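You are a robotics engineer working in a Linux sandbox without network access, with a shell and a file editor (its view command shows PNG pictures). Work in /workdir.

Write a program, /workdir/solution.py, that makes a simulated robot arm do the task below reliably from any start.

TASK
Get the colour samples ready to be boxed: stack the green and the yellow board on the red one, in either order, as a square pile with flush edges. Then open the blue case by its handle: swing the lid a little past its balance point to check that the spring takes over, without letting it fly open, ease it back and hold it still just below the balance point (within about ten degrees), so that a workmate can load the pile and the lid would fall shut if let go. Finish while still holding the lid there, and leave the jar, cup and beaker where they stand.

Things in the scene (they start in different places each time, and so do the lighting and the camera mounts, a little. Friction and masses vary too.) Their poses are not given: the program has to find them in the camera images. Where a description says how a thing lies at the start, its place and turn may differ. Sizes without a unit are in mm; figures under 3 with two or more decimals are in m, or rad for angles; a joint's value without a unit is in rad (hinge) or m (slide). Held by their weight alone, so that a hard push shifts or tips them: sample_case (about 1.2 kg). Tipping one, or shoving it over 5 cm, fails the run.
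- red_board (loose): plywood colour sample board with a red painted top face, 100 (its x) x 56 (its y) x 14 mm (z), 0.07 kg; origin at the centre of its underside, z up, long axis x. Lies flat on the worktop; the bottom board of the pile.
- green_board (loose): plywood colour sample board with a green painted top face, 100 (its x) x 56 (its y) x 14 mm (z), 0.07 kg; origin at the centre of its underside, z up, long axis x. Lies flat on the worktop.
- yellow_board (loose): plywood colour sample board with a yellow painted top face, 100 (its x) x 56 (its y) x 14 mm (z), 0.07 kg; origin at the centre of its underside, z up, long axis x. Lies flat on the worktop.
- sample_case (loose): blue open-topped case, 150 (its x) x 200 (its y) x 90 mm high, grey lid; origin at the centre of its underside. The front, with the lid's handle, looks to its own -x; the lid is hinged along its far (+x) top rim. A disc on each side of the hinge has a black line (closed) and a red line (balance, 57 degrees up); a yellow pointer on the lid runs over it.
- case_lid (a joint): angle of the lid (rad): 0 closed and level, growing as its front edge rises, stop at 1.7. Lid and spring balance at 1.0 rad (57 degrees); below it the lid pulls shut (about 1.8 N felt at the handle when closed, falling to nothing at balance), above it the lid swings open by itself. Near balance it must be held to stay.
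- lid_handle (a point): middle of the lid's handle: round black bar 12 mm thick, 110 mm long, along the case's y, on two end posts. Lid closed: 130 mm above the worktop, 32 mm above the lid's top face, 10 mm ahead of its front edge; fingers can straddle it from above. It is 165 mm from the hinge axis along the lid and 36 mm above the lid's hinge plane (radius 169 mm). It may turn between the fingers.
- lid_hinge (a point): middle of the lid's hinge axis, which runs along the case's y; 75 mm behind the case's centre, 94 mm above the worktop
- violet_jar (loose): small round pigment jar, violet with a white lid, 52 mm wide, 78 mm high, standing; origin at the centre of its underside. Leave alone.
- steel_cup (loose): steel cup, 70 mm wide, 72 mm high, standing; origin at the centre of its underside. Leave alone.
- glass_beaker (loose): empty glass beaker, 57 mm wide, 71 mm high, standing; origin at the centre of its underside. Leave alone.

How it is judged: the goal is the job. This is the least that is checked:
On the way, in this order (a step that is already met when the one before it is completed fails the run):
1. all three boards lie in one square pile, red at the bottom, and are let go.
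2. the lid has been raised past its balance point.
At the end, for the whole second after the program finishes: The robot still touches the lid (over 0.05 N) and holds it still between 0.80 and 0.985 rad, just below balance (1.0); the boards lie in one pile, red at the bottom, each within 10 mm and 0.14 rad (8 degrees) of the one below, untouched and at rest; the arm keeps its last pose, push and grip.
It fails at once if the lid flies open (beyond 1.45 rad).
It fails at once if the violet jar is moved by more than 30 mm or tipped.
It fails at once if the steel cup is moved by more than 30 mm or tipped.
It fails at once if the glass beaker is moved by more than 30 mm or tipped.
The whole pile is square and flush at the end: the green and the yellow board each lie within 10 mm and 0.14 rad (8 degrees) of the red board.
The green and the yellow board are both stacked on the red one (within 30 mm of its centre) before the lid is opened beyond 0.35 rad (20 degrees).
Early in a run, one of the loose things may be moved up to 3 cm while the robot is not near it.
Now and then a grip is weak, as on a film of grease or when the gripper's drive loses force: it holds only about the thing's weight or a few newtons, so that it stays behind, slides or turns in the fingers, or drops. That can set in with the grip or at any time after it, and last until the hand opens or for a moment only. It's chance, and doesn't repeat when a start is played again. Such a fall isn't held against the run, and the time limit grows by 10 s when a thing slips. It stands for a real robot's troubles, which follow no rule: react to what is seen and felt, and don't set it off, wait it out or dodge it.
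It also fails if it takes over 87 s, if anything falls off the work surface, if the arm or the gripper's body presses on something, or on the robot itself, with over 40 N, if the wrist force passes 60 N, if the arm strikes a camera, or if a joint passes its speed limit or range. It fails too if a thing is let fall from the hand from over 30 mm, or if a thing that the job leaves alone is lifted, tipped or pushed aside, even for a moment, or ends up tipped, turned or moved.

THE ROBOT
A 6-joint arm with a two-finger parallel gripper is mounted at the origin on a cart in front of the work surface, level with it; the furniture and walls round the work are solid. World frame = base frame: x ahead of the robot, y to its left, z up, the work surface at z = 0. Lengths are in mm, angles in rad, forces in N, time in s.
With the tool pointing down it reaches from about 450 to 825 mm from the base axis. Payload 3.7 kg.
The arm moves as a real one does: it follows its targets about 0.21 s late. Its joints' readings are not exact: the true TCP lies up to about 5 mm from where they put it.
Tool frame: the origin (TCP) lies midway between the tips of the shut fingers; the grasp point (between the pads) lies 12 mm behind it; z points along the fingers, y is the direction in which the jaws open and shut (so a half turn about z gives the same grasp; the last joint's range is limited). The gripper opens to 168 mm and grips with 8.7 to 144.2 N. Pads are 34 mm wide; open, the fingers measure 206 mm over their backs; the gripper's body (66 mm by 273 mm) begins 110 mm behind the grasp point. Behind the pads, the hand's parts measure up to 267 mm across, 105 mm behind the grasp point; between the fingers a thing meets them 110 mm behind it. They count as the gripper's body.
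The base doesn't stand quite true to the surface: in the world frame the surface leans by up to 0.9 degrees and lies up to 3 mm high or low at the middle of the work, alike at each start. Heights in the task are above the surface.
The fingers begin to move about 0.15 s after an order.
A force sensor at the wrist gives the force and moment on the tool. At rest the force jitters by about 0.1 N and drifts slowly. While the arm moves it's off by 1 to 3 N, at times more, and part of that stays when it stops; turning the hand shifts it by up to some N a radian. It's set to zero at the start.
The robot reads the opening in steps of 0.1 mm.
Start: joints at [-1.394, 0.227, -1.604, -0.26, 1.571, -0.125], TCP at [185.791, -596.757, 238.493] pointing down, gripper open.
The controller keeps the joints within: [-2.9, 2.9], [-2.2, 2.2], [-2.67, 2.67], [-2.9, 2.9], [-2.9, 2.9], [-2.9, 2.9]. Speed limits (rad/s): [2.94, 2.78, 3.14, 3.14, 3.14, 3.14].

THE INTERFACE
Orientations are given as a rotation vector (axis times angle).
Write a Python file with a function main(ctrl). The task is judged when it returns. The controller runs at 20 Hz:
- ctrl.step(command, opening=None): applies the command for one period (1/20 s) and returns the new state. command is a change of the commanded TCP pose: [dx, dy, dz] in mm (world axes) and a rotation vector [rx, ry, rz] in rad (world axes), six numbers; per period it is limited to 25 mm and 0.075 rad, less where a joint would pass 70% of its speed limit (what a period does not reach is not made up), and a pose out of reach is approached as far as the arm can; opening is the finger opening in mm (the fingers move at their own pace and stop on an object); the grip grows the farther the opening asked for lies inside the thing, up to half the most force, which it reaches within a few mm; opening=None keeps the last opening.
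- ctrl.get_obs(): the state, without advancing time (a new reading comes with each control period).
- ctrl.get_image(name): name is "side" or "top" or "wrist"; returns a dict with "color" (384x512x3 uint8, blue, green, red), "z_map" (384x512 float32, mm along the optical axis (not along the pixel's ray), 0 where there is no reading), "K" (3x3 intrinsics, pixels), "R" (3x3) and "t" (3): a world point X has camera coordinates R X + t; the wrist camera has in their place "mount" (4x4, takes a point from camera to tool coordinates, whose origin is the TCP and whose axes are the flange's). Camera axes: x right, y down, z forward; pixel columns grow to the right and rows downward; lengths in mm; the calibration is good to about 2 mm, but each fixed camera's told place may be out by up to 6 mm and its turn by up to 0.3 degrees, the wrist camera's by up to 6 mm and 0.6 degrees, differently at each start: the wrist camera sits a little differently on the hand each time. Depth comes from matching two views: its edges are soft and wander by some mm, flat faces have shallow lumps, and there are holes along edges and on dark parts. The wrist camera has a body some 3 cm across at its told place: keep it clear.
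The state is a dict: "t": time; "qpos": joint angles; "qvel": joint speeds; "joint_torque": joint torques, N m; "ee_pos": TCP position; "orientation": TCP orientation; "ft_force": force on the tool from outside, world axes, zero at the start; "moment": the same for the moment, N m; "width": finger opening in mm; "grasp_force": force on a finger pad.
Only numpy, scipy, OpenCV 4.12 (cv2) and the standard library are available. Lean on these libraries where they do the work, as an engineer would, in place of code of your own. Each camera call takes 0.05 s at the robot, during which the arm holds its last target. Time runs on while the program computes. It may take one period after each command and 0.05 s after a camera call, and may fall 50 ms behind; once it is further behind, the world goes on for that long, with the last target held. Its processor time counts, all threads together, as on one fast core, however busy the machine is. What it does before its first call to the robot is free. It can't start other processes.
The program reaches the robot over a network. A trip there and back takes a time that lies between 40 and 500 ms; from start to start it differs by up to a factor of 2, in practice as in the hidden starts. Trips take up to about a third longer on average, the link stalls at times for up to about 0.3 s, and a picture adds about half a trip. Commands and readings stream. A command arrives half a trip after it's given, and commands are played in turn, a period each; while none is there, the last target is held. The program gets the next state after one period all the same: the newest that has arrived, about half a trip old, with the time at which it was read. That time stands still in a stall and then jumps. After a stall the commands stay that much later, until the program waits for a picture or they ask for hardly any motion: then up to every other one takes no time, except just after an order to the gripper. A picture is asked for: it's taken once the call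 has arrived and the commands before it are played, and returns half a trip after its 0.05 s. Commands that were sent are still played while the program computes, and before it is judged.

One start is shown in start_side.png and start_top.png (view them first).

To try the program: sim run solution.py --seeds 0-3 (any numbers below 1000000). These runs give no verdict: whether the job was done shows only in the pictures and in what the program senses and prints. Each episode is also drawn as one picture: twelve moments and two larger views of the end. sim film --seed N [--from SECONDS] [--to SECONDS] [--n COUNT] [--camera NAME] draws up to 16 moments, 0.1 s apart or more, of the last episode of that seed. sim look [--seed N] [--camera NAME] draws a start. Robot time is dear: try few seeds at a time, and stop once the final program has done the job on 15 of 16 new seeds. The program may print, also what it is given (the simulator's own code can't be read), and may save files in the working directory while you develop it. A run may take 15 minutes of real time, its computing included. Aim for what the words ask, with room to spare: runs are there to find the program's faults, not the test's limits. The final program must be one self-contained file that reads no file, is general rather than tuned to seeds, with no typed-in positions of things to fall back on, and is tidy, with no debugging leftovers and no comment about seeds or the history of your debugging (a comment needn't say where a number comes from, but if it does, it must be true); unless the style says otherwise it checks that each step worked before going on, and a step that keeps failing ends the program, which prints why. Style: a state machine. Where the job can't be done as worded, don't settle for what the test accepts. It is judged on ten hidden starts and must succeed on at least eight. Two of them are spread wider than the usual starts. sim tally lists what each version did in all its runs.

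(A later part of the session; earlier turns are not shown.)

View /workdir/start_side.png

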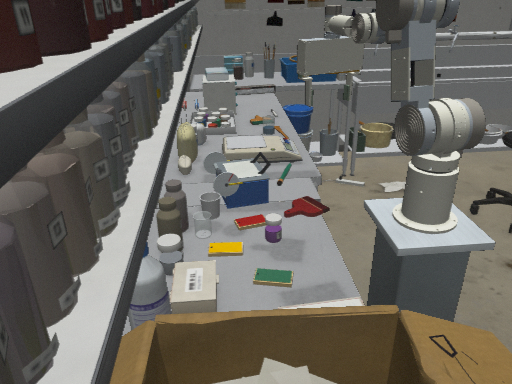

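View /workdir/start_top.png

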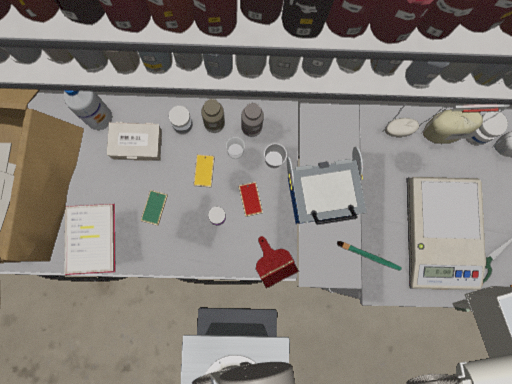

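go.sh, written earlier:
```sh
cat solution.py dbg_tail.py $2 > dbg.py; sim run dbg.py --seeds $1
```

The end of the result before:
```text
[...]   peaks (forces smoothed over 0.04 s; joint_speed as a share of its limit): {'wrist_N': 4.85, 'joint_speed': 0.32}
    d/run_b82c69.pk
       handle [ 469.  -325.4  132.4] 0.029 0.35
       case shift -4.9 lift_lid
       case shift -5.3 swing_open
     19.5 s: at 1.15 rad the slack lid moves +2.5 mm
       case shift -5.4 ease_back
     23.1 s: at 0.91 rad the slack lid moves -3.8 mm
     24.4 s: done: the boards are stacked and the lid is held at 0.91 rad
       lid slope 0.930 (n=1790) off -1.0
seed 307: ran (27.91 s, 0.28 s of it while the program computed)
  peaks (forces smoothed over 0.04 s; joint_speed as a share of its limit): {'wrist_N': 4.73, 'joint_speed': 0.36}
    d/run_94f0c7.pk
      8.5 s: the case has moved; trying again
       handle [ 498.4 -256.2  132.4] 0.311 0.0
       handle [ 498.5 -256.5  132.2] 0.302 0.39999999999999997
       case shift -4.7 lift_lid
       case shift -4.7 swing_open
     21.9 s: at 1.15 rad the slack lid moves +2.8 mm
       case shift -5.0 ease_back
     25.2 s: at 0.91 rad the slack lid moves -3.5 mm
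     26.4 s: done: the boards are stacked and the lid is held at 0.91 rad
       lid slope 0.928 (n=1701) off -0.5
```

```bash
cd /workdir; md5sum solution.py; sim run solution.py --seeds 400-407 | grep -v -e printed: -e drawn | sed 's/(forces.*limit)//'
```

```text
816a5616f92c858e7b02327b7d285f3f  solution.py
seed 400: ran (57.28 s, 0.7 s of it while the program computed)
  peaks : {'wrist_N': 5.11, 'joint_speed': 0.33}
     20.9 s: the green board lies on the pile, 0.7 mm and 0.1 degrees off
     36.4 s: the yellow board lies on the pile, 0.3 mm and 0.2 degrees off
     51.3 s: at 1.15 rad the slack lid moves +2.8 mm
     54.6 s: at 0.91 rad the slack lid moves -3.5 mm
     55.9 s: done: the boards are stacked and the lid is held at 0.91 rad
seed 401: ran (52.7 s, 0.63 s of it while the program computed)
  peaks : {'wrist_N': 4.69, 'joint_speed': 0.32}
     17.7 s: the yellow board lies on the pile, 0.3 mm and 0.2 degrees off
     31.4 s: the green board lies on the pile, 0.3 mm and 0.1 degrees off
     46.6 s: at 1.15 rad the slack lid moves +2.5 mm
     50.0 s: at 0.91 rad the slack lid moves -3.5 mm
     51.3 s: done: the boards are stacked and the lid is held at 0.91 rad
seed 402: ran (53.6 s, 0.64 s of it while the program computed)
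  peaks : {'wrist_N': 4.33, 'joint_speed': 0.32}
     18.0 s: the green board lies on the pile, 0.5 mm and 0.2 degrees off
     32.7 s: the yellow board lies on the pile, 0.5 mm and 0.1 degrees off
     47.3 s: at 1.15 rad the slack lid moves +2.8 mm
     50.9 s: at 0.91 rad the slack lid moves -3.5 mm
     52.2 s: done: the boards are stacked and the lid is held at 0.91 rad
seed 403: ran (53.54 s, 0.66 s of it while the program computed)
  peaks : {'wrist_N': 4.84, 'joint_speed': 0.35}
     17.8 s: the yellow board lies on the pile, 0.8 mm and 0.1 degrees off
     31.7 s: the green board lies on the pile, 0.8 mm and 0.2 degrees off
     47.4 s: at 1.15 rad the slack lid moves +2.5 mm
     50.8 s: at 0.91 rad the slack lid moves -3.8 mm
     51.9 s: done: the boards are stacked and the lid is held at 0.91 rad
seed 404: ran (51.69 s, 0.62 s of it while the program computed)
  peaks : {'wrist_N': 4.12, 'joint_speed': 0.31}
     17.0 s: the green board lies on the pile, 1.0 mm and 0.1 degrees off
     30.4 s: the yellow board lies on the pile, 0.8 mm and 0.2 degrees off
     45.6 s: at 1.15 rad the slack lid moves +2.8 mm
     49.0 s: at 0.91 rad the slack lid moves -3.5 mm
     50.3 s: done: the boards are stacked and the lid is held at 0.91 rad
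seed 405: ran (59.31 s, 0.71 s of it while the program computed)
  peaks : {'wrist_N': 4.58, 'joint_speed': 0.3}
     17.4 s: the yellow board lies on the pile, 1.0 mm and 0.2 degrees off
     23.6 s: the green board slipped; trying again
     38.2 s: the green board lies on the pile, 0.7 mm and 0.1 degrees off
     53.4 s: at 1.15 rad the slack lid moves +2.8 mm
     56.7 s: at 0.91 rad the slack lid moves -3.5 mm
     57.9 s: done: the boards are stacked and the lid is held at 0.91 rad
seed 406: ran (53.26 s, 0.66 s of it while the program computed)
  peaks : {'wrist_N': 4.58, 'joint_speed': 0.37}
     18.0 s: the yellow board lies on the pile, 0.6 mm and 0.3 degrees off
     32.0 s: the green board lies on the pile, 0.8 mm and 0.2 degrees off
     47.1 s: at 1.15 rad the slack lid moves +2.8 mm
     50.6 s: at 0.91 rad the slack lid moves -3.5 mm
     51.8 s: done: the boards are stacked and the lid is held at 0.91 rad
seed 407: ran (55.67 s, 0.67 s of it while the program computed)
  peaks : {'wrist_N': 4.82, 'joint_speed': 0.34}
     18.0 s: the yellow board lies on the pile, 0.8 mm and 0.2 degrees off
     32.5 s: the green board lies on the pile, 0.5 mm and 0.1 degrees off
     36.3 s: the case has moved; trying again
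     49.4 s: at 1.15 rad the slack lid moves +2.8 mm
     53.0 s: at 0.91 rad the slack lid moves -3.5 mm
     54.2 s: done: the boards are stacked and the lid is held at 0.91 rad
8 run
```

```bash
cd /workdir; sim run solution.py --seeds 408-415 | grep -v -e printed: -e drawn | sed 's/(forces.*limit)//'; python3 - <<'E'
import cv2,glob,numpy as np
I=[]
for k in range(400,416):
    a=cv2.imread(glob.glob(f'pics/film_*_{k}.png')[0])[675:];I.append(np.hstack([cv2.resize(a[60:380,180:520],(234,220)),a[100:320,720:1020]]))
cv2.imwrite('m.png',np.vstack([np.hstack(I[i:i+4]) for i in range(0,16,4)]))
E
```

View /workdir/m.png

```text
seed 408: ran (53.62 s, 0.67 s of it while the program computed)
  peaks : {'wrist_N': 4.2, 'joint_speed': 0.34}
     18.3 s: the green board lies on the pile, 0.4 mm and 0.0 degrees off
     32.4 s: the yellow board lies on the pile, 0.2 mm and 0.1 degrees off
     47.5 s: at 1.15 rad the slack lid moves +2.8 mm
     50.9 s: at 0.91 rad the slack lid moves -3.5 mm
     52.2 s: done: the boards are stacked and the lid is held at 0.91 rad
seed 409: ran (55.0 s, 0.71 s of it while the program computed)
  peaks : {'wrist_N': 4.56, 'joint_speed': 0.49}
     19.1 s: the green board lies on the pile, 0.5 mm and 0.2 degrees off
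     32.9 s: the yellow board lies on the pile, 0.5 mm and 0.0 degrees off
     48.9 s: at 1.15 rad the slack lid moves +2.8 mm
     52.4 s: at 0.91 rad the slack lid moves -3.8 mm
     53.6 s: done: the boards are stacked and the lid is held at 0.91 rad
seed 410: ran (49.38 s, 0.64 s of it while the program computed)
  peaks : {'wrist_N': 4.3, 'joint_speed': 0.35}
     16.6 s: the yellow board lies on the pile, 1.2 mm and 0.2 degrees off
     29.2 s: the green board lies on the pile, 0.9 mm and 0.1 degrees off
     43.5 s: at 1.15 rad the slack lid moves +2.5 mm
     46.8 s: at 0.91 rad the slack lid moves -3.5 mm
     48.0 s: done: the boards are stacked and the lid is held at 0.91 rad
seed 411: ran (53.93 s, 0.72 s of it while the program computed)
  peaks : {'wrist_N': 4.65, 'joint_speed': 0.48}
     18.0 s: the yellow board lies on the pile, 0.7 mm and 0.1 degrees off
     32.9 s: the green board lies on the pile, 0.5 mm and 0.1 degrees off
     47.8 s: at 1.15 rad the slack lid moves +3.0 mm
     51.2 s: at 0.91 rad the slack lid moves -3.5 mm
     52.5 s: done: the boards are stacked and the lid is held at 0.91 rad
seed 412: ran (54.95 s, 0.67 s of it while the program computed)
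  peaks : {'wrist_N': 4.94, 'joint_speed': 0.32}
     18.0 s: the green board lies on the pile, 0.1 mm and 0.0 degrees off
     33.1 s: the yellow board lies on the pile, 0.2 mm and 0.1 degrees off
     36.4 s: the case has moved; trying again
     48.7 s: at 1.15 rad the slack lid moves +2.8 mm
     52.3 s: at 0.91 rad the slack lid moves -3.5 mm
     53.5 s: done: the boards are stacked and the lid is held at 0.91 rad
seed 413: ran (60.84 s, 0.98 s of it while the program computed)
  peaks : {'wrist_N': 4.97, 'joint_speed': 0.3}
     18.8 s: the green board lies on the pile, 0.3 mm and 0.2 degrees off
     25.5 s: the yellow board slipped; trying again
     39.7 s: the yellow board lies on the pile, 0.6 mm and 0.1 degrees off
     43.0 s: the case has moved; trying again
     54.9 s: at 1.15 rad the slack lid moves +2.8 mm
     58.2 s: at 0.91 rad the slack lid moves -3.2 mm
     59.4 s: done: the boards are stacked and the lid is held at 0.91 rad
seed 414: ran (54.02 s, 0.72 s of it while the program computed)
  peaks : {'wrist_N': 4.32, 'joint_speed': 0.34}
     18.0 s: the yellow board lies on the pile, 1.1 mm and 0.1 degrees off
     31.4 s: the green board lies on the pile, 0.9 mm and 0.1 degrees off
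     35.0 s: the case has moved; trying again
     47.9 s: at 1.15 rad the slack lid moves +2.5 mm
     51.3 s: at 0.91 rad the slack lid moves -3.5 mm
     52.6 s: done: the boards are stacked and the lid is held at 0.91 rad
seed 415: ran (54.43 s, 0.67 s of it while the program computed)
  peaks : {'wrist_N': 4.78, 'joint_speed': 0.41}
     18.1 s: the green board lies on the pile, 1.0 mm and 0.2 degrees off
     31.6 s: the yellow board lies on the pile, 1.0 mm and 0.1 degrees off
     48.3 s: at 1.15 rad the slack lid moves +2.5 mm
     51.7 s: at 0.91 rad the slack lid moves -3.5 mm
     53.0 s: done: the boards are stacked and the lid is held at 0.91 rad
8 run
```

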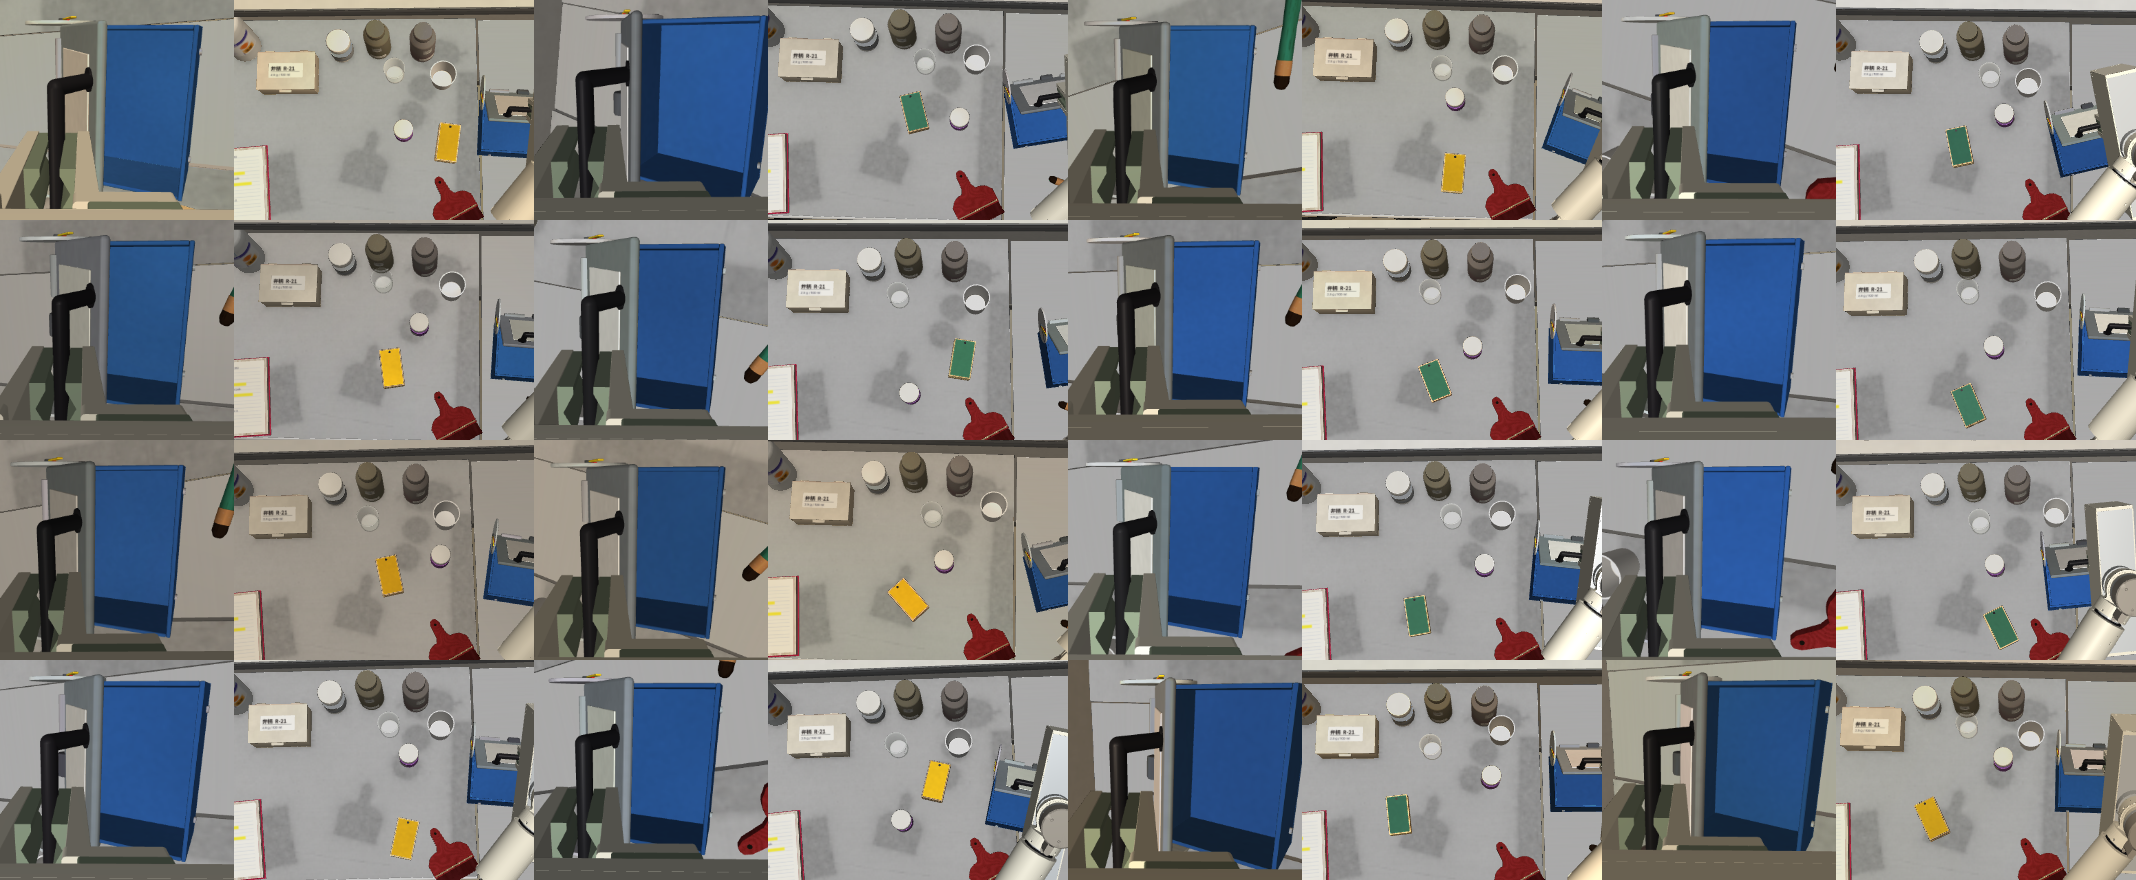

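```bash
cd /workdir; python3 - <<'E'
import cv2,glob,numpy as np,subprocess
I=[]
for k in range(400,416):
    f=subprocess.run(['sim','look','--seed',str(k),'--camera','top'],capture_output=True,text=True).stdout.split()[-1]
    a=cv2.resize(cv2.imread(f),(600,450),interpolation=cv2.INTER_CUBIC);b=cv2.imread(glob.glob(f'pics/film_*_{k}.png')[0])[675:,600:]
    a,b=(cv2.cvtColor(x[110:300,200:420],cv2.COLOR_BGR2GRAY).astype(float) for x in(a,b));a*=np.median(b)/np.median(a)
    I.append(cv2.resize(np.clip(np.dstack([b,b,a]),0,255).astype('u1'),None,fx=2.2,fy=2.2,interpolation=cv2.INTER_CUBIC))
cv2.imwrite('m.png',np.vstack([np.hstack(I[i:i+4]) for i in range(0,16,4)]))
E
sim tally solution.py | tail -20; md5sum solution.py; grep -niE "seed|debug|pickle|open\(" solution.py
```

View /workdir/m.png

```text
versions 1-14: 31 runs
version 15, dbg.py: 1 runs, on seeds 5; peak wrist force 4 N, highest fall 0 mm, largest shift of a thing to be left alone 0 mm
version 16, dbg.py: 1 runs, on seeds 7; peak wrist force 38 N, highest fall 0 mm, largest shift of a thing to be left alone 0 mm
version 17, dbg.py: 1 runs, on seeds 7; peak wrist force 5 N, highest fall 0 mm, largest shift of a thing to be left alone 0 mm
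version 18, dbg.py: 1 runs, on seeds 14; peak wrist force 23 N, highest fall 0 mm, largest shift of a thing to be left alone 0 mm
version 19, solution.py: 8 runs, on seeds 100-107; peak wrist force 5 N, highest fall 0 mm, largest shift of a thing to be left alone 0 mm
version 20, dbg.py: 2 runs, on seeds 103,106; peak wrist force 3 N, highest fall 0 mm, largest shift of a thing to be left alone 0 mm
version 21, solution.py: 8 runs, on seeds 200-207; peak wrist force 5 N, highest fall 0 mm, largest shift of a thing to be left alone 0 mm
version 22, dbg.py: 1 runs, on seeds 12; peak wrist force 5 N, highest fall 0 mm, largest shift of a thing to be left alone 0 mm
version 23, solution.py: 8 runs, on seeds 300-307; peak wrist force 5 N, highest fall 0 mm, largest shift of a thing to be left alone 0 mm
version 24, dbg.py: 1 runs, on seeds 302; peak wrist force 3 N, highest fall 0 mm, largest shift of a thing to be left alone 0 mm
version 25, dbg.py: 3 runs, on seeds 302,306-307; peak wrist force 5 N, highest fall 0 mm, largest shift of a thing to be left alone 0 mm
version 26, solution.py as it stands: 16 runs, on seeds 400-415; peak wrist force 5 N, highest fall 0 mm, largest shift of a thing to be left alone 0 mm
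816a5616f92c858e7b02327b7d285f3f  solution.py
1093:    def swing_open(self):
```

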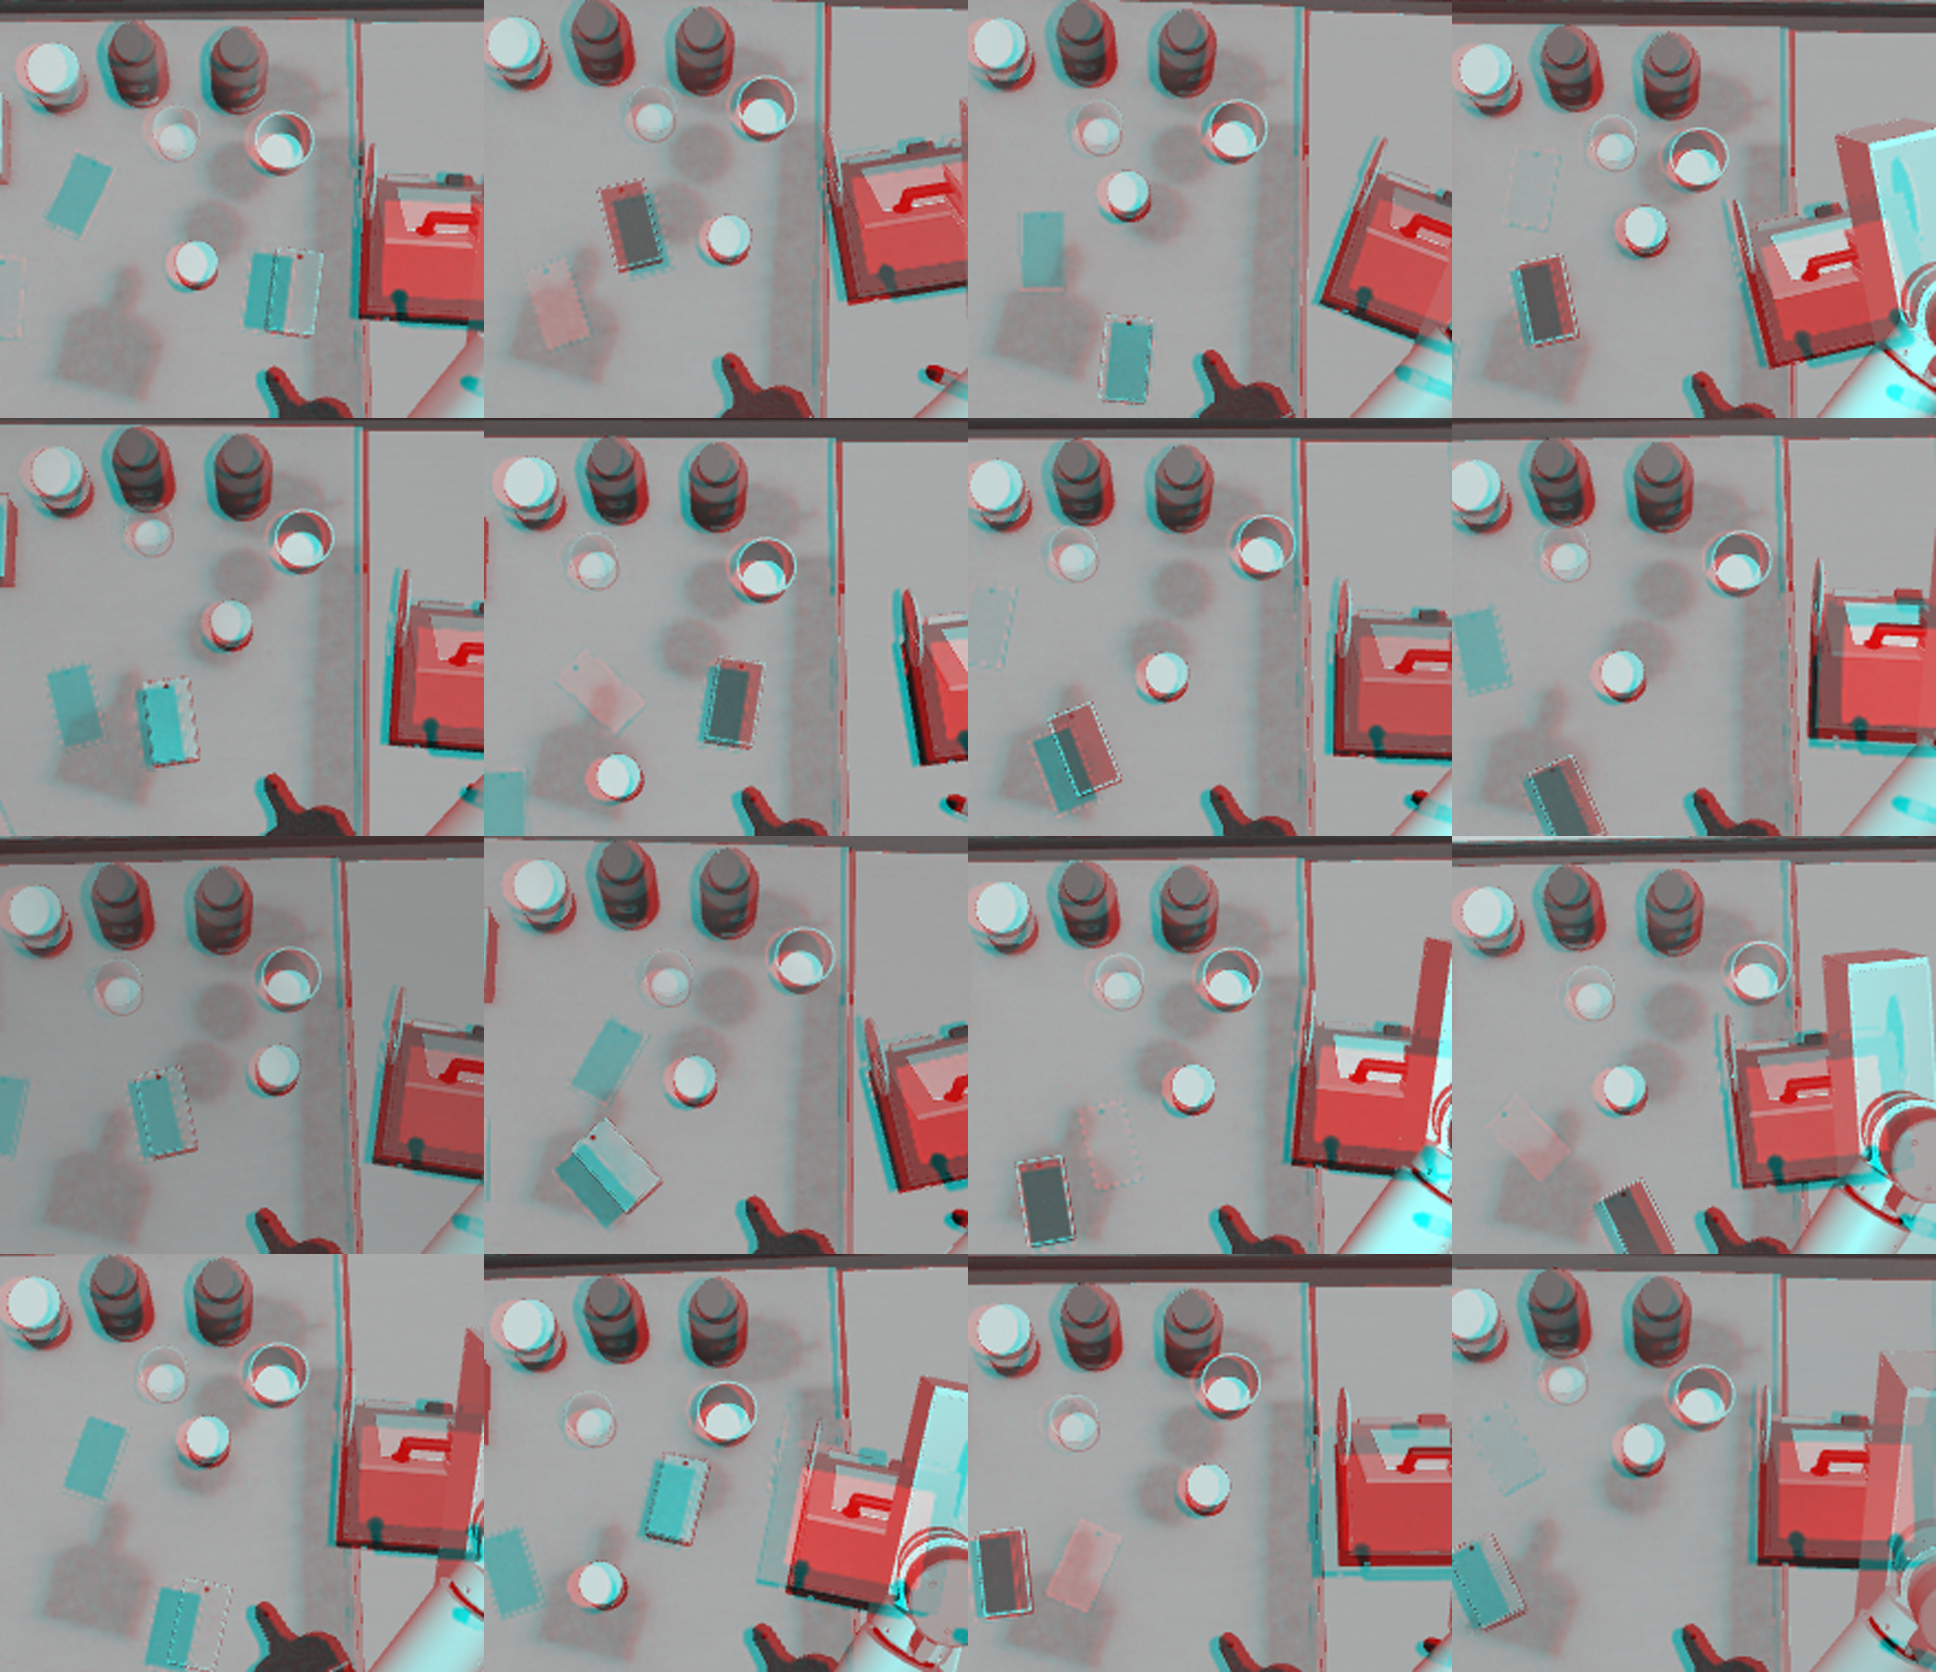

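```bash
cd /workdir; wc -l solution.py; grep -oE "^ *def \w+" solution.py | sort | uniq -d; sim tally | head -16 | cut -c1-200; mkdir -p dev; mv p0.py p1.py v*.py t?.py c.py an.py pk.py h.py hk.py dbg*.py go.sh m.png m2.png d old dev/; rm -rf __pycache__; ls
```

```text
1129 solution.py
        def stop
    def __init__
versions 1-14: 31 runs
version 15, dbg.py: 1 runs, on seeds 5; peak wrist force 4 N, highest fall 0 mm, largest shift of a thing to be left alone 0 mm
version 16, dbg.py: 1 runs, on seeds 7; peak wrist force 38 N, highest fall 0 mm, largest shift of a thing to be left alone 0 mm
version 17, dbg.py: 1 runs, on seeds 7; peak wrist force 5 N, highest fall 0 mm, largest shift of a thing to be left alone 0 mm
version 18, dbg.py: 1 runs, on seeds 14; peak wrist force 23 N, highest fall 0 mm, largest shift of a thing to be left alone 0 mm
version 19, solution.py: 8 runs, on seeds 100-107; peak wrist force 5 N, highest fall 0 mm, largest shift of a thing to be left alone 0 mm
version 20, dbg.py: 2 runs, on seeds 103,106; peak wrist force 3 N, highest fall 0 mm, largest shift of a thing to be left alone 0 mm
version 21, solution.py: 8 runs, on seeds 200-207; peak wrist force 5 N, highest fall 0 mm, largest shift of a thing to be left alone 0 mm
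version 22, dbg.py: 1 runs, on seeds 12; peak wrist force 5 N, highest fall 0 mm, largest shift of a thing to be left alone 0 mm
version 23, solution.py: 8 runs, on seeds 300-307; peak wrist force 5 N, highest fall 0 mm, largest shift of a thing to be left alone 0 mm
version 24, dbg.py: 1 runs, on seeds 302; peak wrist force 3 N, highest fall 0 mm, largest shift of a thing to be left alone 0 mm
version 25, dbg.py: 3 runs, on seeds 302,306-307; peak wrist force 5 N, highest fall 0 mm, largest shift of a thing to be left alone 0 mm
version 26, solution.py as it stands: 16 runs, on seeds 400-415; peak wrist force 5 N, highest fall 0 mm, largest shift of a thing to be left alone 0 mm
dev
pics
solution.py
start_side.png
start_top.png
```

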